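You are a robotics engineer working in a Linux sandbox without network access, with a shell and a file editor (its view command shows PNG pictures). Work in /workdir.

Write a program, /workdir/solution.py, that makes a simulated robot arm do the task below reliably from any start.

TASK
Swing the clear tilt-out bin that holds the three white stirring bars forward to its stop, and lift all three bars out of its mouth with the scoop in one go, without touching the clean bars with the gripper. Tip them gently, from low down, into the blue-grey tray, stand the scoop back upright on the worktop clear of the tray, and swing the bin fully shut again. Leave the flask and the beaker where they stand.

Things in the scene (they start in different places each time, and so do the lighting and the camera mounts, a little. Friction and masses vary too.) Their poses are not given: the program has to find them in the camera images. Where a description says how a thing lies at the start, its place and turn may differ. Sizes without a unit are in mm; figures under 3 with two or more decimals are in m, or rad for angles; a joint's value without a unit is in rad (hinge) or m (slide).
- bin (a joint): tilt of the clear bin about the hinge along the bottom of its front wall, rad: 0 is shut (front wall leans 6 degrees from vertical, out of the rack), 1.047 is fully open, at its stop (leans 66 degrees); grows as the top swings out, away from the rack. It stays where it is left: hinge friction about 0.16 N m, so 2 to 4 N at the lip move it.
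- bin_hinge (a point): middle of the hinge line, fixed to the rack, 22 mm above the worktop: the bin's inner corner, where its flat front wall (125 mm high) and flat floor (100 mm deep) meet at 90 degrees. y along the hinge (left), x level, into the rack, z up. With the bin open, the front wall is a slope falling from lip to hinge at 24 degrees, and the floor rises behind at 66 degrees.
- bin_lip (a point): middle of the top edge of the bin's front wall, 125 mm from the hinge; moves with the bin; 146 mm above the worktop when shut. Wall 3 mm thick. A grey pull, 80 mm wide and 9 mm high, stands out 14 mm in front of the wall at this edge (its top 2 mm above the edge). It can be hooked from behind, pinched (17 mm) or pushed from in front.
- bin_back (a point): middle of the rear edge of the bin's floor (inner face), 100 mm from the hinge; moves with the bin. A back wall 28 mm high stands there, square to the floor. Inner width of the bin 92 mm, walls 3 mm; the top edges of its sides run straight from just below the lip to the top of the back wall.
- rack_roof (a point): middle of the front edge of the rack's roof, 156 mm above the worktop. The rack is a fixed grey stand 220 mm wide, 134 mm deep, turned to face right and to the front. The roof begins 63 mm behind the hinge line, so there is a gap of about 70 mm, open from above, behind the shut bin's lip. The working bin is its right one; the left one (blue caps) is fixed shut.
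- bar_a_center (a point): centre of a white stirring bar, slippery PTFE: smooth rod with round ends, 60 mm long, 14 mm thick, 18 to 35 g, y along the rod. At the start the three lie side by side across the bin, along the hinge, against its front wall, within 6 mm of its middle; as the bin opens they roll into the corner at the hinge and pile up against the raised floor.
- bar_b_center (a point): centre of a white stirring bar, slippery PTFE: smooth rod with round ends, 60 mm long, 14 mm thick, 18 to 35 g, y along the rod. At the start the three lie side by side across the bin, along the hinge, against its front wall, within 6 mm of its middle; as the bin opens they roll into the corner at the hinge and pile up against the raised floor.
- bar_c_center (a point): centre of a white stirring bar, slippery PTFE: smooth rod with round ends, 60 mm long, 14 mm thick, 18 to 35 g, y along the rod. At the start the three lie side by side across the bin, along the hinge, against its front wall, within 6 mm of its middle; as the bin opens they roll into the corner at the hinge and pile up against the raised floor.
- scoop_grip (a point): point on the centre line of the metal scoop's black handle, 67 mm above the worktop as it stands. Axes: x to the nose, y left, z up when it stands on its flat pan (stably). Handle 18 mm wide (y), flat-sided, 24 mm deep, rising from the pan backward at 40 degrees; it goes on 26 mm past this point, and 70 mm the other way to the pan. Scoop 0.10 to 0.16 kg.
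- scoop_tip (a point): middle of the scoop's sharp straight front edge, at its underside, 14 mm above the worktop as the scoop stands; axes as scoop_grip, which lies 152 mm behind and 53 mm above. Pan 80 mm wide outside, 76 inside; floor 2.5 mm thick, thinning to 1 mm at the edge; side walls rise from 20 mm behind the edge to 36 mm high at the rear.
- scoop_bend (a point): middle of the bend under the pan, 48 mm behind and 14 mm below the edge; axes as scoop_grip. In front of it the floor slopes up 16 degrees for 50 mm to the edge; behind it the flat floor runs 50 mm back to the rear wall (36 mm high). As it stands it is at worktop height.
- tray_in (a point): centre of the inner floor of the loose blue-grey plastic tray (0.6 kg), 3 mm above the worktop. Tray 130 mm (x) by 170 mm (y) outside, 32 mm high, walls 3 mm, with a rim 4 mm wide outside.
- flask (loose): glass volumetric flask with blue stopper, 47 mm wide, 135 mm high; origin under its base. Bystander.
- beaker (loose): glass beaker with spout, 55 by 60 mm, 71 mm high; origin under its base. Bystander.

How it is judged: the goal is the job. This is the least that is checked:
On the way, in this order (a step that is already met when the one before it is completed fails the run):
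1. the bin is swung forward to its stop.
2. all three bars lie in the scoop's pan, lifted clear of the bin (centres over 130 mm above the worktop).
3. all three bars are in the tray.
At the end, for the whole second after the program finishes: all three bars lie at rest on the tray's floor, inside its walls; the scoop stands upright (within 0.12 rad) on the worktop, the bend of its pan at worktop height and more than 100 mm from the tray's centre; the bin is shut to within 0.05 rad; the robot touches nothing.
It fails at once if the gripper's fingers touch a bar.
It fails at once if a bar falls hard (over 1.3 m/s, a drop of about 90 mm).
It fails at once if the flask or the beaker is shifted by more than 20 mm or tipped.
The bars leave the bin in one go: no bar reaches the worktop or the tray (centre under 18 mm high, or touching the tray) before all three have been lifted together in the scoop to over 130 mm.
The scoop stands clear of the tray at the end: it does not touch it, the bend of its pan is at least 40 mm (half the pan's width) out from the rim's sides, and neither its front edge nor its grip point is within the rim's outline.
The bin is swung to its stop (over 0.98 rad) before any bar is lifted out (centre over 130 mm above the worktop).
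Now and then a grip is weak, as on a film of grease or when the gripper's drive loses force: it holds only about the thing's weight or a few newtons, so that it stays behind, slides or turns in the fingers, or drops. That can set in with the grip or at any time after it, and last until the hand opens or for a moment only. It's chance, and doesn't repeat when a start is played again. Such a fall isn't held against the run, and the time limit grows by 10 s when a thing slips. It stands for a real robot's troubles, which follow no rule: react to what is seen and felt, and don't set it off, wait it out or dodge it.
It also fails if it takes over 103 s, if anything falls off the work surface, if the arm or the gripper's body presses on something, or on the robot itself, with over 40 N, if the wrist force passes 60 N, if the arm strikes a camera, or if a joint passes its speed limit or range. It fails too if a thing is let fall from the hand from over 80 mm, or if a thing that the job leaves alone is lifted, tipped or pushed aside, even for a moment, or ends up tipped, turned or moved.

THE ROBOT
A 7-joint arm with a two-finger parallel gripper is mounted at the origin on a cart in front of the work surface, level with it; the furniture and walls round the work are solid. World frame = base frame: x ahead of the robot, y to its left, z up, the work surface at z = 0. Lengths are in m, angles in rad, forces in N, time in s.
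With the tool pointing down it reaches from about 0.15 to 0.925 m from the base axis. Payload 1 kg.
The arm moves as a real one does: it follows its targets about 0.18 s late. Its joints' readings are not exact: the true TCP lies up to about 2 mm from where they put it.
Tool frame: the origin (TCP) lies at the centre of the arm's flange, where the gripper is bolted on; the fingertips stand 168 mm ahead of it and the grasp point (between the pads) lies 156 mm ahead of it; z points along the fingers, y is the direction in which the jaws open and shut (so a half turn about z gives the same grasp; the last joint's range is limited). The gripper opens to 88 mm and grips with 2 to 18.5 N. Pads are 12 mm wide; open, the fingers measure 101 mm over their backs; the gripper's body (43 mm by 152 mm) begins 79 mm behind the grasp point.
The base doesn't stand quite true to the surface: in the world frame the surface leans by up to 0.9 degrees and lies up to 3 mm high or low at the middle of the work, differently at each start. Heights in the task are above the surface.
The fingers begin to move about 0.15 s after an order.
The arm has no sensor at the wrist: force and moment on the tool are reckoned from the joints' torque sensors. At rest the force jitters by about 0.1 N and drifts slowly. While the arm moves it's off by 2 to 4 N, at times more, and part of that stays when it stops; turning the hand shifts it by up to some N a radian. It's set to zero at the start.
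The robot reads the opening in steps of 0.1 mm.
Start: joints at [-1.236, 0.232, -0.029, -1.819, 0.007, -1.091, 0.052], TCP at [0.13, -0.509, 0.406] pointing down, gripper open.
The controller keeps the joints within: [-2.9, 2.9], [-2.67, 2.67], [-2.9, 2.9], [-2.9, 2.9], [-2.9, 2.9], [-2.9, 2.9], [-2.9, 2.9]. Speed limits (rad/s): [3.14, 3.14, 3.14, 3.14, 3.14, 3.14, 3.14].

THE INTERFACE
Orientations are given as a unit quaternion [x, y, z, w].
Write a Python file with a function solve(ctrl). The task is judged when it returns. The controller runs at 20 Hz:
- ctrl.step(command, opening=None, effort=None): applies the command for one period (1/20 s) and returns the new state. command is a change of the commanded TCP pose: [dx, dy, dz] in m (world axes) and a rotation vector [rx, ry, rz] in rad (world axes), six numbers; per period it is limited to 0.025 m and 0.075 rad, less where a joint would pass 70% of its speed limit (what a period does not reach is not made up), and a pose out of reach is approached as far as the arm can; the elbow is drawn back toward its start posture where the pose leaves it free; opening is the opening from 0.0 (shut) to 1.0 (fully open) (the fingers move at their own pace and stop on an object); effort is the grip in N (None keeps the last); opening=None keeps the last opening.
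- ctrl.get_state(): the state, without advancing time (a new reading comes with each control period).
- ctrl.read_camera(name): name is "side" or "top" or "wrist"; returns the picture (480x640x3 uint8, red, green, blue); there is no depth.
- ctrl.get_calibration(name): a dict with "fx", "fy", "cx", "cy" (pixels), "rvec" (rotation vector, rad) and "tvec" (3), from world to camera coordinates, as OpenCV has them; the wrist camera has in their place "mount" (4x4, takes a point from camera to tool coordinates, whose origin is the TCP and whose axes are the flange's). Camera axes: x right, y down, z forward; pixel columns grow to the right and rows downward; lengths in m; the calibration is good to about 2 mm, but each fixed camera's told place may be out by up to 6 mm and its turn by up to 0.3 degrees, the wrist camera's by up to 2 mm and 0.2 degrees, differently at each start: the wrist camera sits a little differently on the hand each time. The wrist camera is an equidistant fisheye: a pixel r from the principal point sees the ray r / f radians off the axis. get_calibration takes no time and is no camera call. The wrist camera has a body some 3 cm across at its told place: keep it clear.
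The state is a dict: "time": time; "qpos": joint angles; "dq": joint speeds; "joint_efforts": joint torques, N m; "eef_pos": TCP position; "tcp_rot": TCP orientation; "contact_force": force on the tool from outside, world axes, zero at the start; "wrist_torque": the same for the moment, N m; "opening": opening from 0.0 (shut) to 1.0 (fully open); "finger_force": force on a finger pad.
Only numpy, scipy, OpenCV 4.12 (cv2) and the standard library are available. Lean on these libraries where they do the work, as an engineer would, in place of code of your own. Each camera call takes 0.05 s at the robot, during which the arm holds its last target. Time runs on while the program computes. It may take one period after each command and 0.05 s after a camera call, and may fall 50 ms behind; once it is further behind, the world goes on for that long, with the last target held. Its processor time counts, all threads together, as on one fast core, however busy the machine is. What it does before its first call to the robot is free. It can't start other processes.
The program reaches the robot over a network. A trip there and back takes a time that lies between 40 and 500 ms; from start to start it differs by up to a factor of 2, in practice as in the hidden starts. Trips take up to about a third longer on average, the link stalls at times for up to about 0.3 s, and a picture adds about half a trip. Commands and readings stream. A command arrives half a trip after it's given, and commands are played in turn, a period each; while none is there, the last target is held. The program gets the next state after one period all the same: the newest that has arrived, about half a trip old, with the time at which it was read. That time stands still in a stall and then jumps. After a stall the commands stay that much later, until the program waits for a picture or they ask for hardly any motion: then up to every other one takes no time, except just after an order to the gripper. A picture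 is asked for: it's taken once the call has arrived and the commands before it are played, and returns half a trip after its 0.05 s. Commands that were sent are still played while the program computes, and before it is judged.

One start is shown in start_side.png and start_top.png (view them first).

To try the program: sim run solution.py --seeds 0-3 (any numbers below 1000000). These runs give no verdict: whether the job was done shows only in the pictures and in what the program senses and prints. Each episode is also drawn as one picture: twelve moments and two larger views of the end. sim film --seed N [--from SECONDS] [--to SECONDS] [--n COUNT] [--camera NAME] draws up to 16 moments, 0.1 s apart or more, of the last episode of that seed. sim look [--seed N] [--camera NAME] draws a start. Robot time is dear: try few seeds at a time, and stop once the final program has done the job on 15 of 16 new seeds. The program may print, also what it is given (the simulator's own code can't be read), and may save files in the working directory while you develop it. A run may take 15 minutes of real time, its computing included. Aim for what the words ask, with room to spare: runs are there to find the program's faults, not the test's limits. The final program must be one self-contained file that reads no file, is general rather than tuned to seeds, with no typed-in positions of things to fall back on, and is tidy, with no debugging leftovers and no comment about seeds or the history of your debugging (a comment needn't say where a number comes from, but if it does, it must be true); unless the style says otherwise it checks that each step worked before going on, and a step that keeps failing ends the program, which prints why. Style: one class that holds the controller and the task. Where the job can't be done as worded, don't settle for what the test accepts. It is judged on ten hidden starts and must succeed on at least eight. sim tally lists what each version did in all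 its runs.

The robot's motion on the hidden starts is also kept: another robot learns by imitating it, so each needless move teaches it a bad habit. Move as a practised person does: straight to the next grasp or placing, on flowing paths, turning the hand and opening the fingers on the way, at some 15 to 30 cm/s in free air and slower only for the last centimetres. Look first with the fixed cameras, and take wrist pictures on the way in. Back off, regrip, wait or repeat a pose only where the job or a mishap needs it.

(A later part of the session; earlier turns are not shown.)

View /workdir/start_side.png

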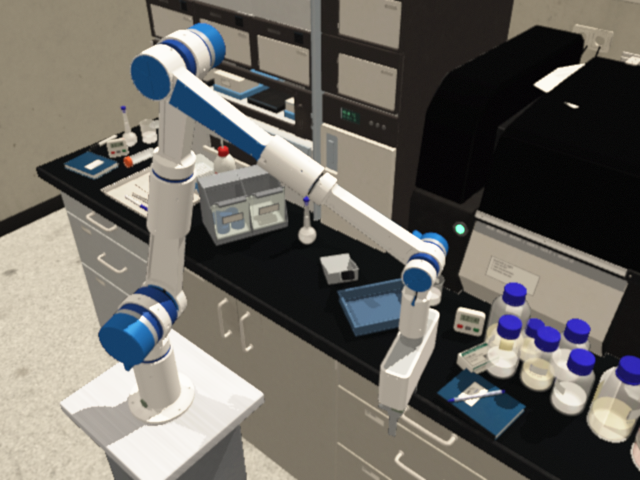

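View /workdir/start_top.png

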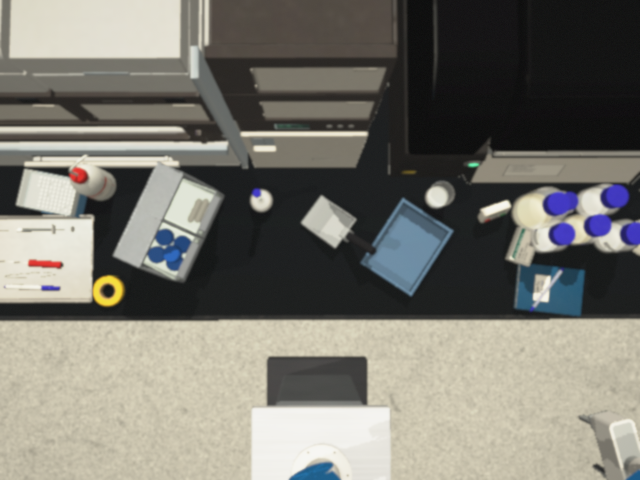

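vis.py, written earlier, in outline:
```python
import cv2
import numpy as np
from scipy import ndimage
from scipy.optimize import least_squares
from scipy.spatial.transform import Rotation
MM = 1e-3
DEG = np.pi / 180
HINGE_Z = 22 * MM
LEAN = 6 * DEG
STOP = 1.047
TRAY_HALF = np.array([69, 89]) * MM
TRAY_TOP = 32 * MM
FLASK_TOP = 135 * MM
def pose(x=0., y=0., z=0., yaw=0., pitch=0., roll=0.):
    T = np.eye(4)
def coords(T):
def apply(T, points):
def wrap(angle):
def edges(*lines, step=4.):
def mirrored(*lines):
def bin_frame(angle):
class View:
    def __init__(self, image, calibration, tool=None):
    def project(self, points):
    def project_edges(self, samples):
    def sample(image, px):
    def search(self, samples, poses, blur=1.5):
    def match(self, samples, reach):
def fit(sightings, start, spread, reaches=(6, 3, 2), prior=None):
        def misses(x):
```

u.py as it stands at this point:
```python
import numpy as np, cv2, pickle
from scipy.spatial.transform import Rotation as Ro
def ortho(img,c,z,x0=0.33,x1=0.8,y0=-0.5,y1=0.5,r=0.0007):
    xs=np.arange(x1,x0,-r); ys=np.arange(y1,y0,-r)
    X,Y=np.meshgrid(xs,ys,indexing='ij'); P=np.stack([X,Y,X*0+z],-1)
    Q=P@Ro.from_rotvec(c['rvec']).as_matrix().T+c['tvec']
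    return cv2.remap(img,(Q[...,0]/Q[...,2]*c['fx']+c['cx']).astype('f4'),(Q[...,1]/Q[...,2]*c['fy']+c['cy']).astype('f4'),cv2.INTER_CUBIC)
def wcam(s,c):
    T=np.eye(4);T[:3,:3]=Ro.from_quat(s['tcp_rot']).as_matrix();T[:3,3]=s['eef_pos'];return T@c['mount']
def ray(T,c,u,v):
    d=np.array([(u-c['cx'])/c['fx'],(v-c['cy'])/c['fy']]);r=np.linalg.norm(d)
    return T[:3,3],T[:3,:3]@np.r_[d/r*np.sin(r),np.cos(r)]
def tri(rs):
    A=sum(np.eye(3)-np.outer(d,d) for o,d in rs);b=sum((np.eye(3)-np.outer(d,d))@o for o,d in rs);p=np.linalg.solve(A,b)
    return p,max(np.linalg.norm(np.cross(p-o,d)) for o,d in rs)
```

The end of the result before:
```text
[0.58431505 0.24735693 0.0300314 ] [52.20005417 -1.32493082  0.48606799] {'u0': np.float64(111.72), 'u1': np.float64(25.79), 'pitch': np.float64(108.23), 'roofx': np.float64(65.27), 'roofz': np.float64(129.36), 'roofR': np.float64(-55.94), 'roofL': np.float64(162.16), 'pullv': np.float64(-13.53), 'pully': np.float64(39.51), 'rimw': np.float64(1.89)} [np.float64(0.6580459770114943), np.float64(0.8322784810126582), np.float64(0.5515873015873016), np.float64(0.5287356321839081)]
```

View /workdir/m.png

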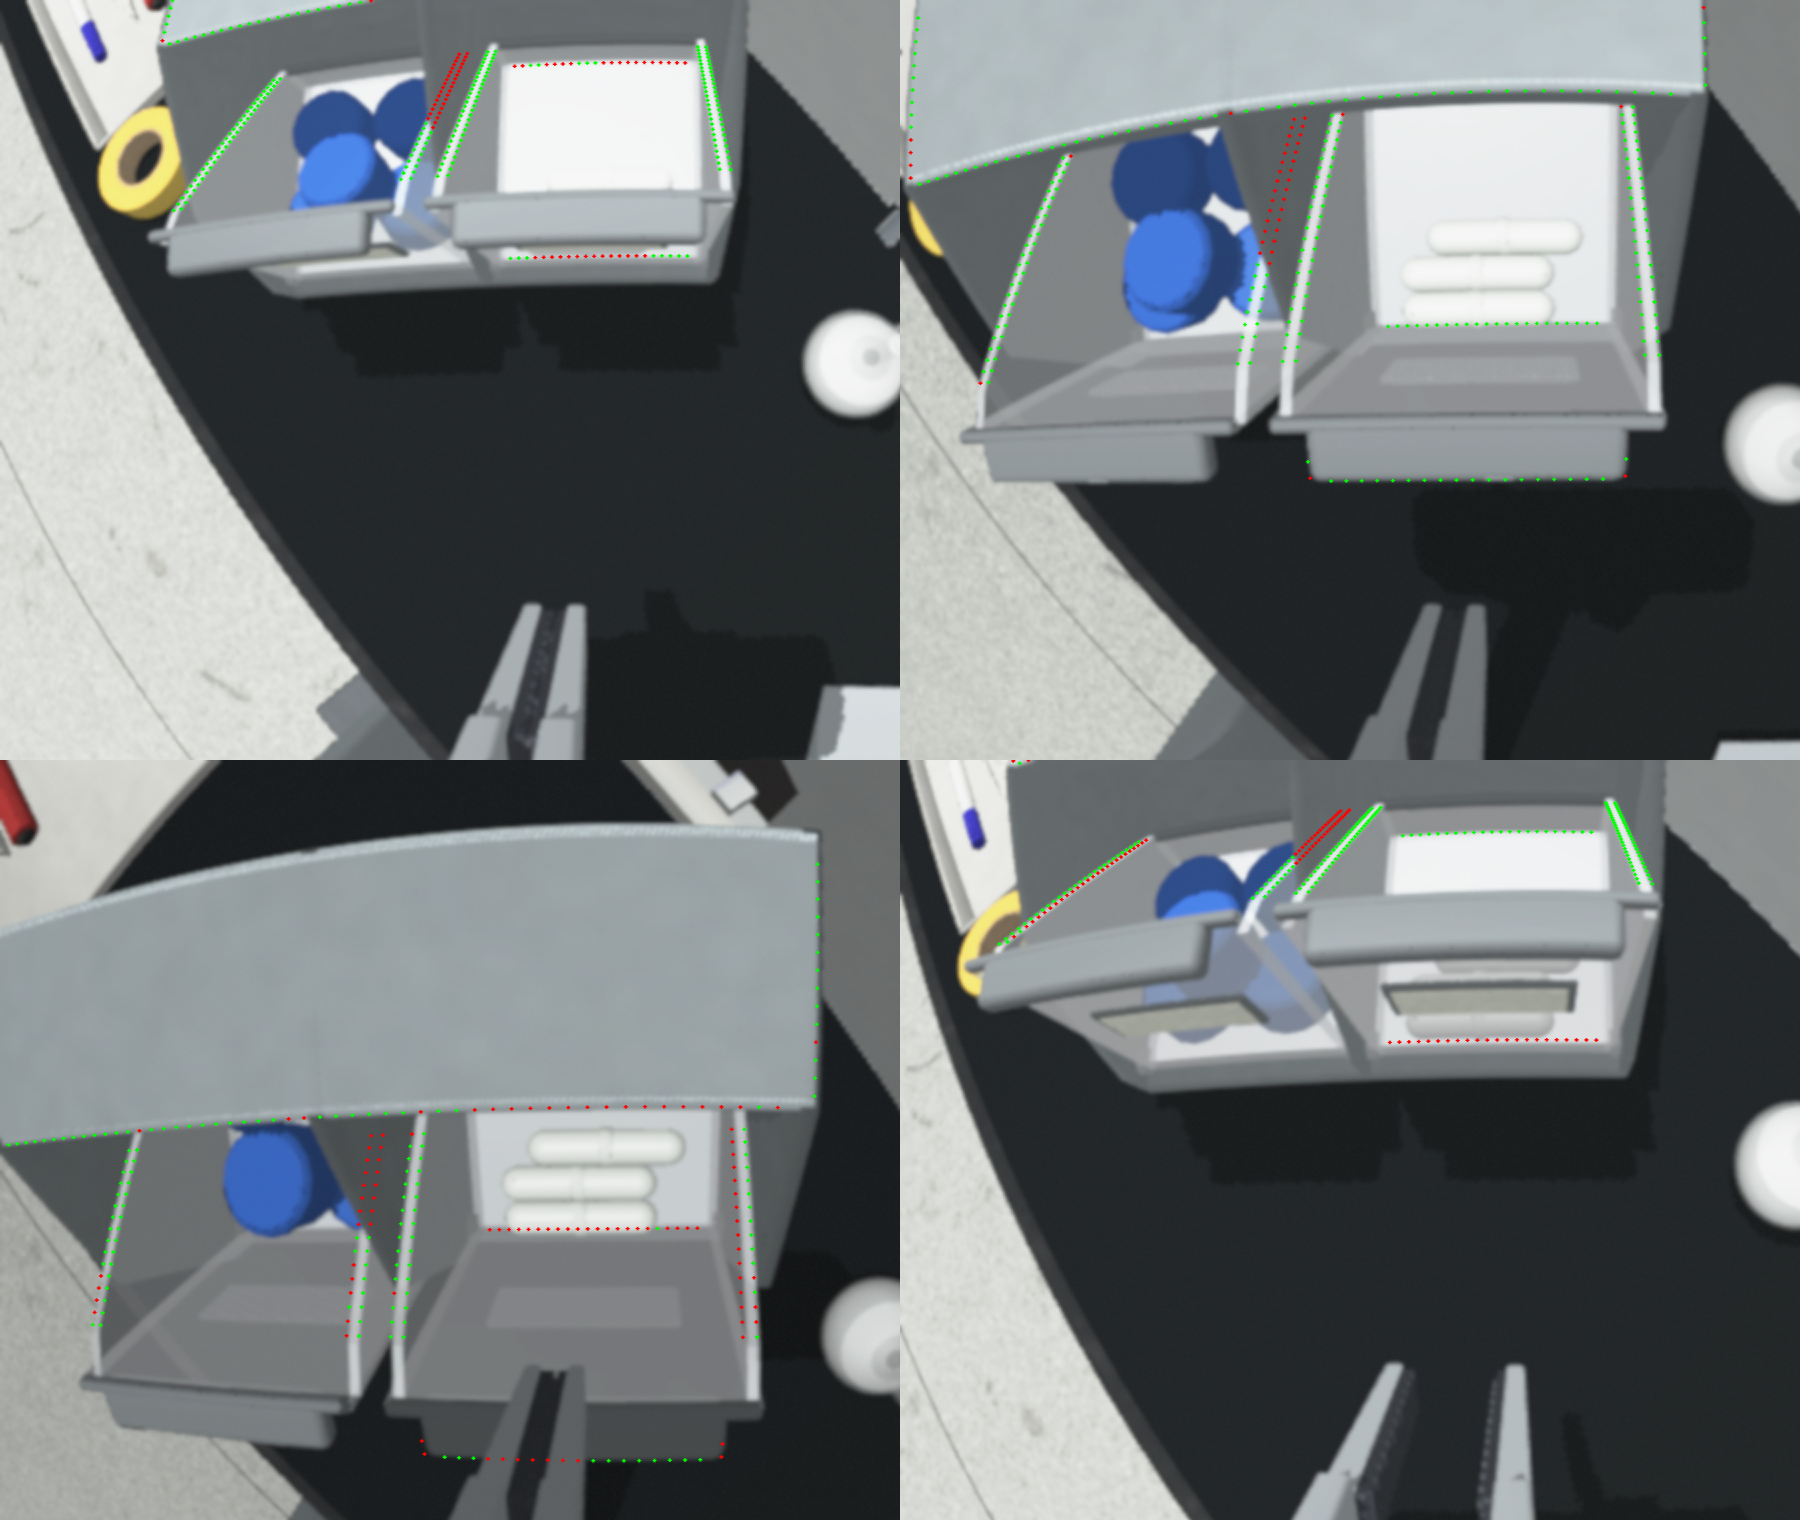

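```bash
cd /workdir; cat > top.py <<'E'
from vis import *

CELL = 2 * MM
MAP_X, MAP_Y = np.arange(.25, .8, CELL), np.arange(-.6, .6, CELL)

RACK_OUTLINE = edges(((130, -54, 134), (130, 162, 134)), ((130, 164, 134), (65, 164, 134)),
                     ((65, -56, 134), (130, -56, 134)), ((-6, 162, -22), (-6, -54, -22)),
                     ((-4, -56, -22), (60, -56, -22)), step=8)
TRAY_RIM = edges(*mirrored(((69, 0, 32), (69, 86, 32)), ((66, 89, 32), (-66, 89, 32)),
                           ((-69, 86, 32), (-69, 0, 32))), step=8)
# The scoop's frame lies in the middle of its front edge.
SCOOP_EDGES = edges(((0, -38, .5), (0, 38, .5)),
                    *mirrored(((-2, 40, 0), (-18, 40, -4)), ((-24, 40, -1), (-96, 40, 21)),
                              ((-100, 38, 22), (-100, 16, 22))), step=3)


def grid(centre, reach, step, yaws):
    """Upright poses round a centre: every shift within reach with every yaw."""
    shifts = np.arange(-reach, reach + step / 2, step)
    poses = np.tile(np.array([pose(*centre, yaw) for yaw in yaws]), (len(shifts), len(shifts), 1, 1, 1))
    poses[..., 0, 3] += shifts[:, None, None]
    poses[..., 1, 3] += shifts[None, :, None]
    return poses.reshape(-1, 4, 4)


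class Survey:
    """What the top camera shows of the worktop."""

    def __init__(self, view):
        self.view = view
        self.rack = self.find_rack()
        self.tray = self.find_tray()
        self.scoop = self.find_scoop()

    def plan(self, height):
        """The picture laid on the level plane at this height: red, green, blue over x and y."""
        points = np.stack(np.broadcast_arrays(MAP_X[:, None], MAP_Y, height), -1)
        return self.view.sample(self.view.image, self.view.project(points)).astype(int).transpose(2, 0, 1)

    @staticmethod
    def blobs(mask, least):
        """The x, y points of each patch of a plan with at least this area."""
        labels, _ = ndimage.label(mask)
        large = np.flatnonzero(np.bincount(labels.ravel())[1:] * CELL ** 2 > least) + 1
        return [np.argwhere(labels == k) * CELL + (MAP_X[0], MAP_Y[0]) for k in large]

    def best(self, name, samples, groups):
        """The pose that shows the model's edges best, of groups of candidates, refined."""
        tries = [self.view.search(samples, poses, blur=1.) for poses in groups]
        k = np.argmax([score for _, score in tries])
        x, share = fit([(self.view, lambda x: apply(pose(*x), samples))],
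                       coords(groups[k][tries[k][0]])[:4], [.01, .01, 1e-5, .1], (3, 2))
        print(name, np.round(sorted(s for _, s in tries)[::-1][:3],2), np.round(share,2), (x[:2]*1000).round(), round(x[3]/DEG,1), end=' | ')
        return pose(*x)

    def find_rack(self):
        r, g, b = self.plan(.05)
        caps = (b > 1.7 * r) & (b > 1.25 * g) & (g > 1.25 * r) & (b > 70)
        caps = cv2.morphologyEx(caps.astype(np.uint8), cv2.MORPH_OPEN, np.ones((4, 4)))
        caps = cv2.morphologyEx(caps, cv2.MORPH_CLOSE, np.ones((5, 5)))
        groups = [grid([*blob.mean(0), HINGE_Z], .015, .005, np.arange(10, 100, 3) * DEG) @ pose(-.04, -.108)
                  for blob in self.blobs(caps, .002) if len(blob) * CELL ** 2 < .009]
        return self.best("rack", RACK_OUTLINE, groups)

    def find_tray(self):
        r, g, b = self.plan(TRAY_TOP)
        groups = []
        for blob in self.blobs((b > 1.12 * r) & (g > 1.07 * r) & (b > 75), .012):
            centre, _, turn = cv2.minAreaRect(blob.astype(np.float32))
            groups.append(grid([*centre, 0], .004, .004, np.array([turn, turn + 90]) * DEG))
        return self.best("tray", TRAY_RIM, groups)

    def find_scoop(self):
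        r, g, b = self.plan(.015)
        pale = ((r > 85) & (b < 1.15 * r)).astype(np.uint8)
        depth = cv2.distanceTransform(cv2.morphologyEx(pale, cv2.MORPH_CLOSE, np.ones((3, 3))), cv2.DIST_L2, 5) * CELL
        groups = [grid([*blob.mean(0), .014], .006, .003, np.arange(-86, 90, 4) * DEG) @ pose(.05)
                  for blob in self.blobs(depth > .031, 1e-4) if len(blob) * CELL ** 2 < .0015]
        return self.best("scoop", SCOOP_EDGES[::3], groups)
E
cat > t3.py <<'E'
from u import *; from top import *; import time
ims=[]
for s in range(20):
    d=pickle.load(open(f'd/start{s}.pkl','rb')); t=time.time(); v=View(*d['top']); S=Survey(v); t=time.time()-t
    r,g,b=S.plan(.128); fl=[B.mean(0) for B in S.blobs((b>1.6*g)&(r>.8*g)&(b>90),1e-4) if len(B)*CELL**2<5e-4]
    print(round(t,2),[(apply(np.linalg.inv(S.rack),[*f,0])[:2]*1000).round() for f in fl])
    im=cv2.resize(v.image,None,fx=2,fy=2)
    for T,M in((S.rack,RACK_OUTLINE),(S.tray,TRAY_RIM),(S.scoop,SCOOP_EDGES)):
        for a in v.project(apply(T,M[:,0])): cv2.circle(im,tuple((a*2+.5).astype(int)),1,(255,0,0),-1)
    ims.append(im[280:660,160:1060])
cv2.imwrite('m.png',np.vstack([np.hstack(ims[i:i+2]) for i in (0,2,4,10,16)])[...,::-1])
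E
OMP_NUM_THREADS=1 python3 t3.py
```

View /workdir/m.png

```text
rack [0.75 0.29 0.26] [0.51] [586. 248.] 51.7 | tray [0.81 0.14] [1.] [ 483. -251.] 113.2 | scoop [0.83 0.4  0.33] [0.94] [575.  -9.] 46.3 | 0.27 [array([166., 323.]), array([ -42., -126.])]
rack [0.66] [0.59] [589. 292.] 63.6 | tray [0.82 0.13] [1.] [556. -46.] 84.6 | scoop [0.79 0.33] [0.85] [ 522. -204.] 55.8 | 0.14 [array([187., 272.]), array([-157., -129.])]
rack [0.74 0.27 0.24] [0.54] [573. 250.] 52.6 | tray [0.81 0.15] [1.] [528.  51.] 42.0 | scoop [0.8  0.35] [0.76] [ 569. -203.] 49.7 | 0.2 [array([177., 310.]), array([ -19., -128.])]
rack [0.75 0.28 0.25] [0.54] [582. 255.] 73.5 | tray [0.84 0.14] [1.] [ 455. -306.] 161.8 | scoop [0.85 0.34 0.33] [1.] [578.  19.] 37.3 | 0.23 [array([256., 237.]), array([-120.,  -79.])]
rack [0.73] [0.45] [588. 260.] 52.3 | tray [0.85 0.15] [1.] [482.  26.] 105.4 | scoop [0.82 0.43 0.4 ] [0.82] [ 575. -211.] 31.3 | 0.15 [array([152., 319.]), array([ -88., -117.])]
rack [0.68 0.25 0.25] [0.49] [592. 277.] 57.1 | tray [0.85 0.17] [0.97] [ 465. -218.] 31.1 | scoop [0.85 0.43 0.37] [0.91] [611. -19.] 29.9 | 0.24 [array([163., 299.]), array([-102., -154.])]
rack [0.73 0.24 0.24] [0.64] [585. 253.] 58.1 | tray [0.81 0.13] [1.] [ 498. -222.] 86.8 | scoop [0.83 0.42 0.32] [0.85] [606. -16.] 42.6 | 0.23 [array([189., 301.]), array([ -78., -139.])]
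rack [0.66] [0.5] [584. 279.] 55.1 | tray [0.84 0.16] [1.] [ 548. -225.] 81.5 | scoop [0.84 0.37 0.33] [0.88] [598. -25.] 29.4 | 0.16 [array([155., 296.]), array([-111., -133.])]
rack [0.71] [0.59] [586. 285.] 63.8 | tray [0.85 0.13] [1.] [457.  45.] 95.5 | scoop [0.8  0.33] [0.82] [ 548. -224.] 35.9 | 0.15 [array([190., 269.]), array([-144., -136.])]
rack [0.7] [0.72] [615. 254.] 63.8 | tray [0.85 0.13] [1.] [565.  -6.] 105.4 | scoop [0.8  0.42 0.32] [0.82] [ 540. -198.] 55.6 | 0.14 [array([210., 302.]), array([-77., -76.])]
rack [0.68 0.26 0.25] [0.5] [596. 250.] 53.5 | tray [0.83 0.14] [1.] [ 471. -239.] 146.9 | scoop [0.83 0.37 0.34] [0.97] [573.  37.] 55.8 | 0.22 [array([166., 329.]), array([ -93., -146.])]
rack [0.75 0.28 0.24] [0.51] [551. 258.] 52.0 | tray [0.77 0.13] [0.96] [ 482. -186.] 58.4 | scoop [0.81 0.33] [0.85] [615. -11.] 42.0 | 0.2 [array([166., 296.]), array([ -79., -188.])]
rack [0.72] [0.45] [569. 286.] 54.2 | tray [0.85 0.14] [1.] [ 522. -268.] 106.2 | scoop [0.84 0.38] [0.91] [597.  42.] 53.0 | 0.14 [array([156., 285.]), array([ -54., -139.])]
rack [0.61 0.24 0.19] [0.56] [598. 283.] 56.5 | tray [0.82 0.13] [1.] [562.  30.] 93.9 | scoop [0.79 0.37 0.34] [0.88] [ 558. -233.] 43.4 | 0.23 [array([157., 298.]), array([-92., -88.])]
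rack [0.68 0.27 0.26] [0.62] [597. 265.] 65.3 | tray [0.83] [1.] [488.  18.] 65.4 | scoop [0.79 0.33] [0.82] [ 544. -209.] 40.8 | 0.19 [array([212., 289.]), array([-113.,  -98.])]
rack [0.64 0.25 0.23] [0.49] [581. 283.] 52.1 | tray [0.85 0.16] [1.] [ 457. -284.] 160.3 | scoop [0.84 0.35] [0.94] [576.  40.] 55.9 | 0.2 [array([137., 303.]), array([-119., -180.])]
rack [0.71 0.28 0.26] [0.62] [581. 252.] 56.6 | tray [0.83 0.13] [1.] [462.  58.] 91.6 | scoop [0.79 0.33] [0.76] [ 561. -242.] 39.2 | 0.22 [array([180., 305.]), array([ -83., -109.])]
rack [0.68] [0.49] [587. 246.] 56.9 | tray [0.8  0.13] [1.] [ 492. -225.] 9.1 | scoop [0.81 0.32] [0.94] [578.   5.] 41.1 | 0.14 [array([191., 318.]), array([-108., -130.])]
rack [0.67 0.27 0.24] [0.47] [574. 274.] 52.9 | tray [0.83 0.13] [1.] [ 494. -250.] 77.0 | scoop [0.84 0.34] [1.] [593.   3.] 28.3 | 0.22 [array([155., 300.]), array([-669., -561.]), array([ -94., -151.])]
rack [0.58] [0.45] [575. 285.] 52.4 | tray [0.85 0.14] [1.] [ 501. -251.] 16.2 | scoop [0.83 0.33] [0.97] [581.  -9.] 41.4 | 0.14 [array([144., 295.]), array([ -91., -131.])]
```

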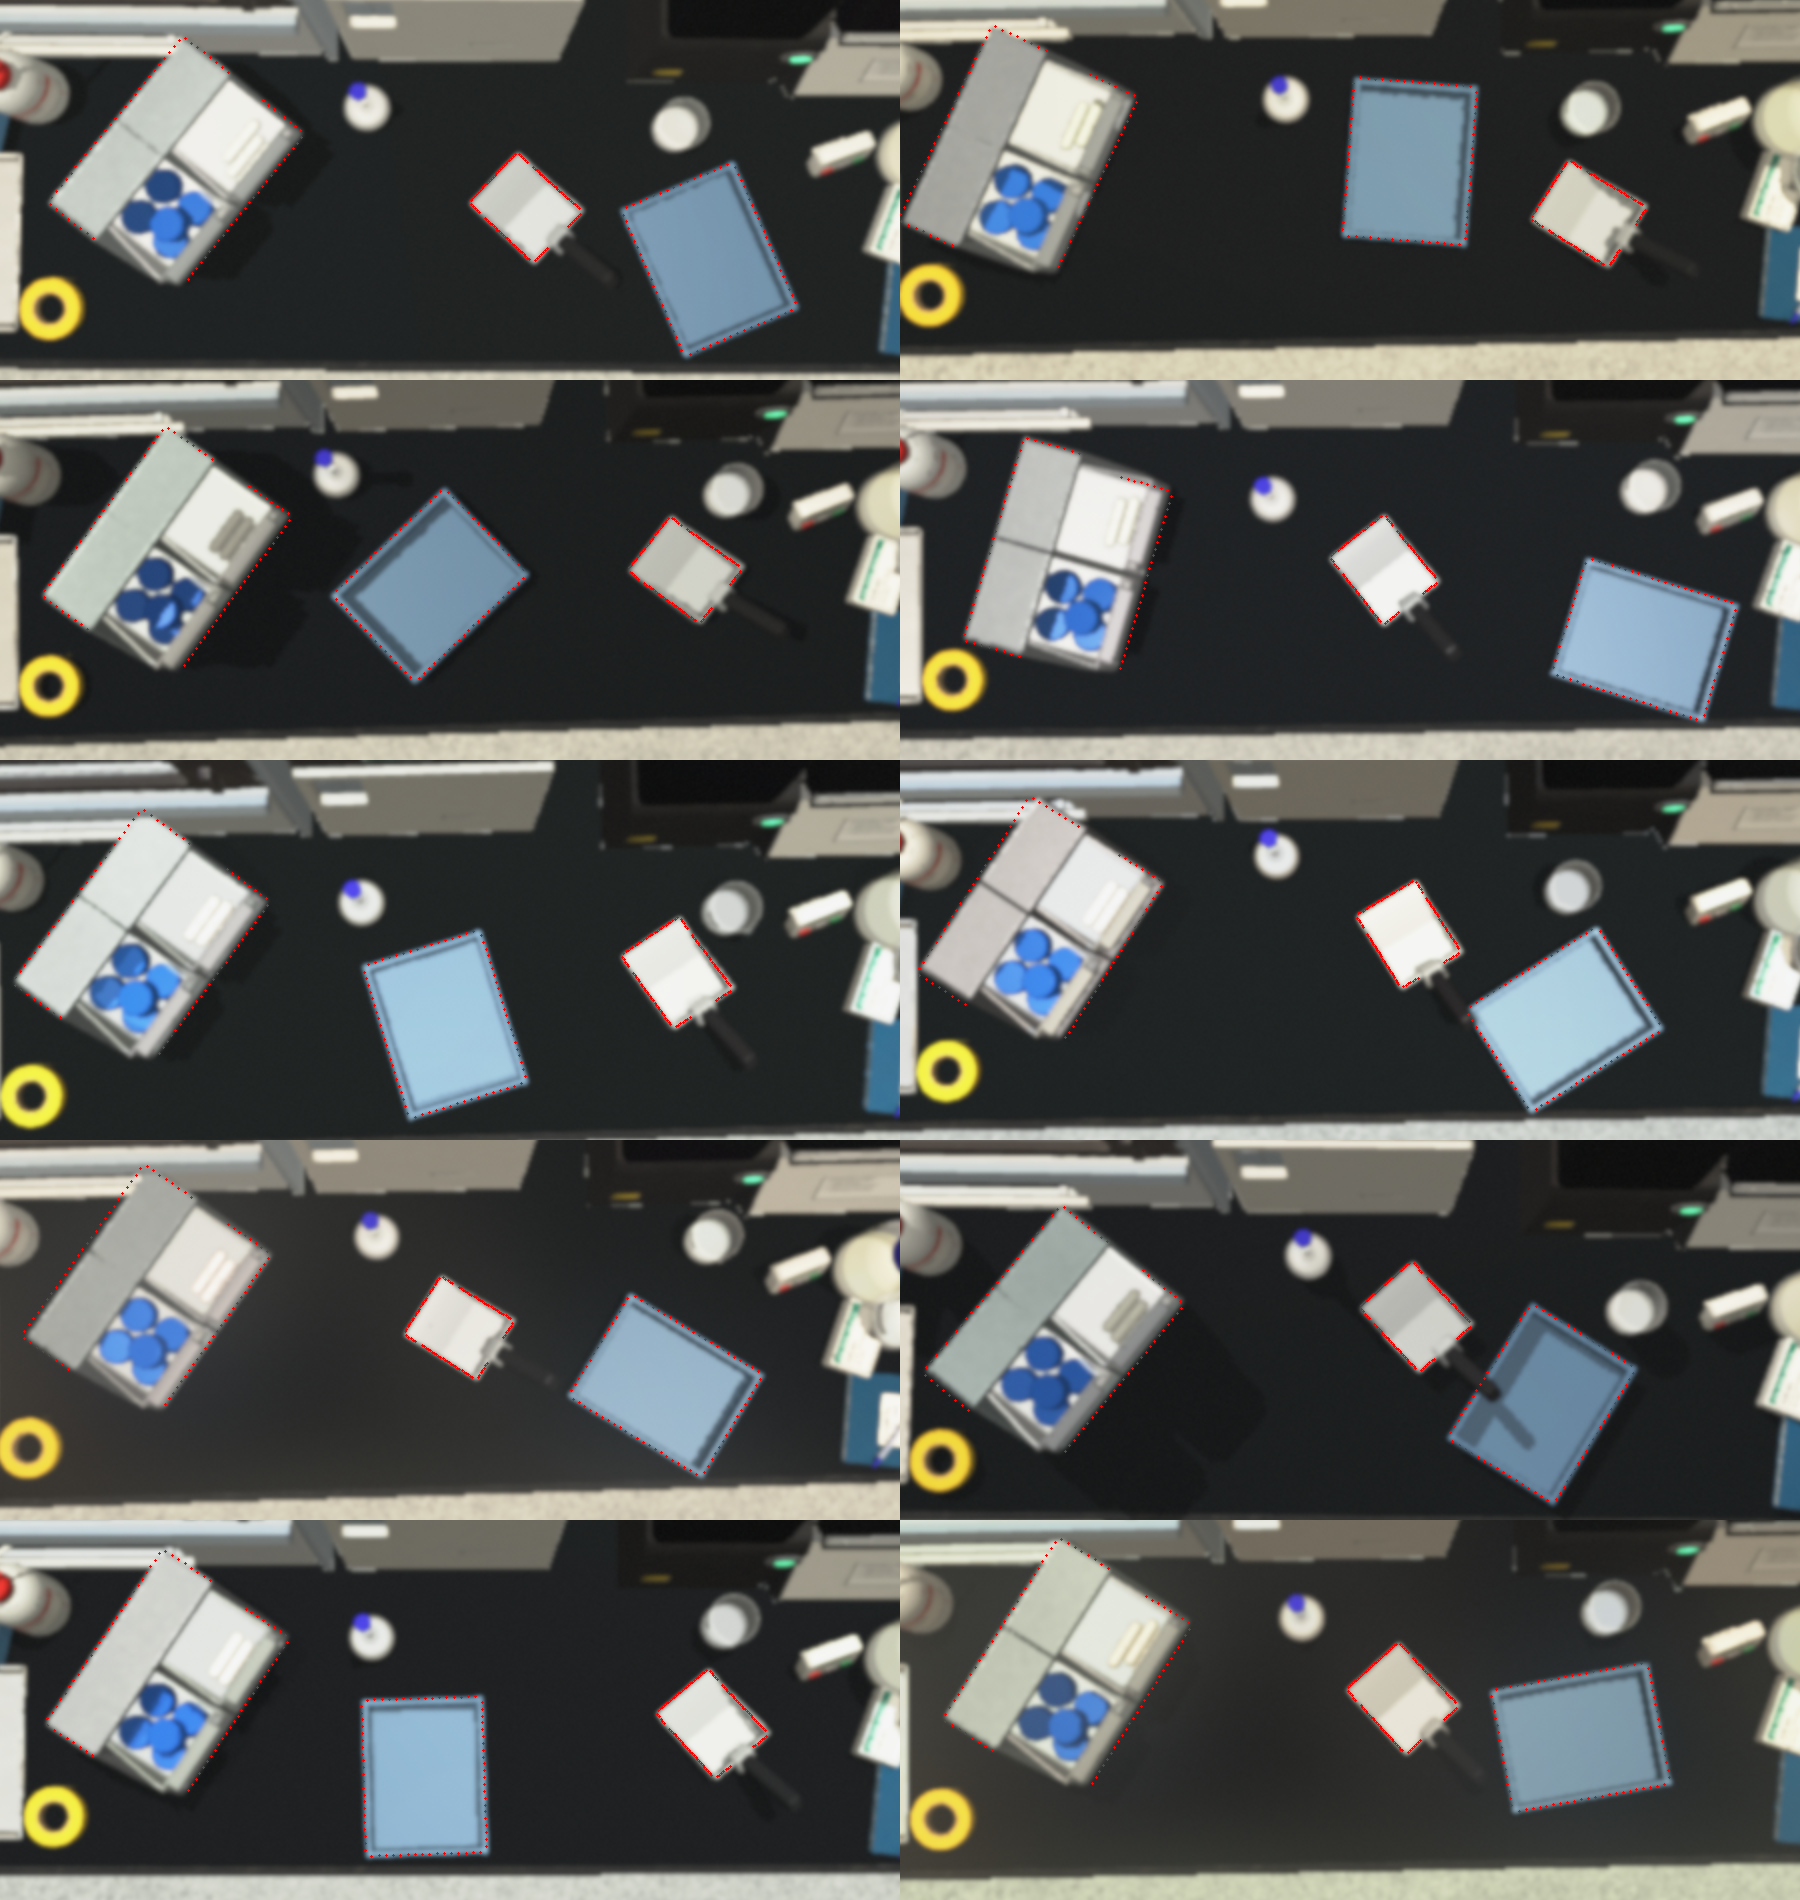

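```bash
cd /workdir; cat > mot.py <<'E'
HAND = pose(z=168 * MM, roll=np.pi)
PERIOD = .05
class Arm:
    def __init__(self, ctrl):
        self.ctrl = ctrl
        self.state = ctrl.get_state()
        self.target = self.measured()
        self.log=[]; self.pics=[]
        self.wrist=ctrl.get_calibration('wrist')
    def measured(self):
        T = np.eye(4)
        T[:3, :3] = Rotation.from_quat(self.state["tcp_rot"]).as_matrix()
        T[:3, 3] = self.state["eef_pos"]
        return T
    def step(self, target, opening=None, effort=None):
        turn = Rotation.from_matrix(target[:3, :3] @ self.target[:3, :3].T).as_rotvec()
        self.state = self.ctrl.step(np.r_[target[:3, 3] - self.target[:3, 3], turn], opening, effort)
        self.target = target
        self.log.append((self.state,target))
    def hold(self,t,**k):
        for _ in range(round(t/PERIOD)): self.step(self.target,**k)
    def move(self, frame, legs, blend=.5, opening=None):
        points, times = [coords(self.target @ frame)], [0.]
        for goal, speed in legs:
            change = coords(goal) - points[-1]
            change[3:] = wrap(change[3:])
            points.append(points[-1] + change)
            times.append(times[-1] + max(np.linalg.norm(change[:3]) / speed, np.linalg.norm(change[3:]) / min(1., 8 * speed), 1e-3))
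        window = np.hanning(round(blend / PERIOD) + 2)[1:-1]
        clock = np.arange(-len(window) + 2, np.ceil(times[-1] / PERIOD) + len(window)) * PERIOD
        path = np.transpose([np.convolve(np.interp(clock, times, c), window / window.sum(), "valid") for c in np.transpose(points)])
        for p in path:
            self.step(pose(*p) @ np.linalg.inv(frame), opening)
    def look(self,tag):
        self.hold(.3)
        im=self.ctrl.read_camera('wrist'); self.state=self.ctrl.get_state()
        self.pics.append((tag,im,self.measured(),self.state))
        return View(im,self.wrist,self.measured())
E
cat vis.py mot.py > p2.py; cat >> p2.py <<'E'
import pickle
def solve(ctrl):
    a=Arm(ctrl); K=pose(.585,.247,.028,52.2*DEG)
    def at(x,y,z,p=0,yaw=0): return K@pose(x*MM,y*MM,z*MM,yaw*DEG,p*DEG)
    def hook(q): return K@pose(*(apply(bin_frame(q),[0,0,.112])+[.0055,0,0]))
    def rep(t): print(t,round(a.state['time'],1),a.state['contact_force'].round(1),((a.measured()-a.target)[:3,3]*1000).round(1),a.state['opening'],a.state['finger_force'])
    a.move(HAND,[(pose(.42,-.1,.22,0),.28),(at(-55,0,160),.28)],opening=0.); a.look('shut')
    a.move(HAND,[(at(5,0,150),.15),(at(5,0,111),.1)]+[(hook(q),.07) for q in np.linspace(0,.98,12)],.3)
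    for q in np.arange(.99,1.1,.012):
        a.move(HAND,[(hook(q),.05)],.1); a.hold(.35); rep(round(q,3))
        if q<1: f0=a.state['contact_force']
        if np.linalg.norm(a.state['contact_force']-f0)>12: break
    a.move(HAND,[(at(-95,0,90),.1)]); a.look('open')
    a.move(HAND,[(at(-60,0,130,10),.15)]); a.look('open')
    a.move(HAND,[(at(-120,15,150,-15),.15)],opening=.6); a.look('open')
    S=pose(.572,-.011,.017,45.5*DEG)
    G=pose(-.135,0,.039,0,-30*DEG)@pose(z=-.017)
    a.move(HAND,[(pose(z=.08)@S@G@pose(z=.07),.25),(S@G@pose(z=.075),.2)]); v=a.look('scoop')
    SE=edges(((0, -38, .5), (0, 38, .5)),*mirrored(((-2, 40, 0), (-18, 40, -4)), ((-24, 40, -1), (-96, 40, 21)),((-100, 38, 22), (-100, 16, 22))), step=3)
    x,q=fit([(v,lambda x:apply(pose(*x),SE))],coords(S),[.005]*3+[.03,.01,.01],(10,5,2)); print(x,q); S=pose(*x)
    a.move(HAND,[(S@G,.1)]); a.look('scoop')
    a.hold(.9,opening=0.,effort=18.5); rep('grip'); a.look('held')
    F=np.linalg.inv(a.target)@S
    a.move(F,[(pose(z=.06)@S,.1)]); a.look('held'); a.hold(2); a.look('held')
    a.move(F,[(pose(z=.15)@S,.2),(at(-100,0,90,30),.2)]); a.look('pre')
    a.move(F,[(at(-70,0,50,45),.1)]); a.look('pre'); rep('pre')
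    pickle.dump((a.log,a.pics,a.wrist,F),open('/workdir/d/p2.pkl','wb'))
E
sim run p2.py --seeds 0; python3 -c "
from u import *
l,p,c,F=pickle.load(open('d/p2.pkl','rb'))
im=[x[1] for x in p]+[p[0][1]*0]
cv2.imwrite('m.png',np.vstack([np.hstack(im[i:i+3]) for i in (0,3,6,9)])[...,::-1])
"
```

View /workdir/m.png

```text
seed 0: ran (31.42 s)
  peaks (forces smoothed over 0.04 s; joint_speed as a share of its limit): {'wrist_N': 14.38, 'joint_speed': 0.35}
  printed:
    0.99 7.2 [-8.9 -7.6  0.9] [-0.  -0.1  0.7] 0.006037221970040854 0.4941609705407224
    1.002 7.7 [-6.5 -8.2  0.1] [-0.3 -0.2  0.3] 0.006037221970040854 0.48337819121176684
    1.014 8.1 [-6.8 -8.4  0.7] [-0.1 -0.   0.5] 0.006037221970040854 0.4828005001672864
    1.026 8.6 [-7.6 -8.7  1.2] [0.1 0.1 0.7] 0.006037221970040854 0.47737787816913624
    1.038 9.0 [-8.7 -9.8  1.4] [0.2 0.3 0.7] 0.006037221970040854 0.4718397368196747
    1.05 9.4 [-8.8 -9.7  1. ] [0.3 0.3 0.8] 0.006037221970040854 0.46717718852278267
    1.062 9.9 [ -8.4 -10.5   1.9] [0.2 0.3 0.9] 0.006037221970040854 0.461287307784346
    1.074 10.3 [ -8.2 -10.7   3.8] [0.2 0.3 1. ] 0.006037221970040854 1.3556349740330376
    1.086 10.8 [ -9.8 -10.    9.9] [0.4 0.6 2. ] 0.006037221970040854 3.82229567379909
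    1.098 11.3 [-11.9 -10.   13.7] [0.6 0.9 3. ] 0.006037221970040854 5.676769295715758
    [ 0.56942443 -0.01427524  0.02013708  0.82868312  0.02775921  0.0032224 ] [np.float64(1.0)]
    grip 20.8 [-6.2 -7.9 -4.2] [-0.3  0.   0.1] 0.2022469359963686 18.476393222808838
    pre 30.0 [-8.2 -8.7 -0.1] [-0.2 -0.4  0.7] 0.2022469359963686 18.476203680038452
seed 0 drawn, picture: /workdir/pics/film_22_0.png
1 run
```

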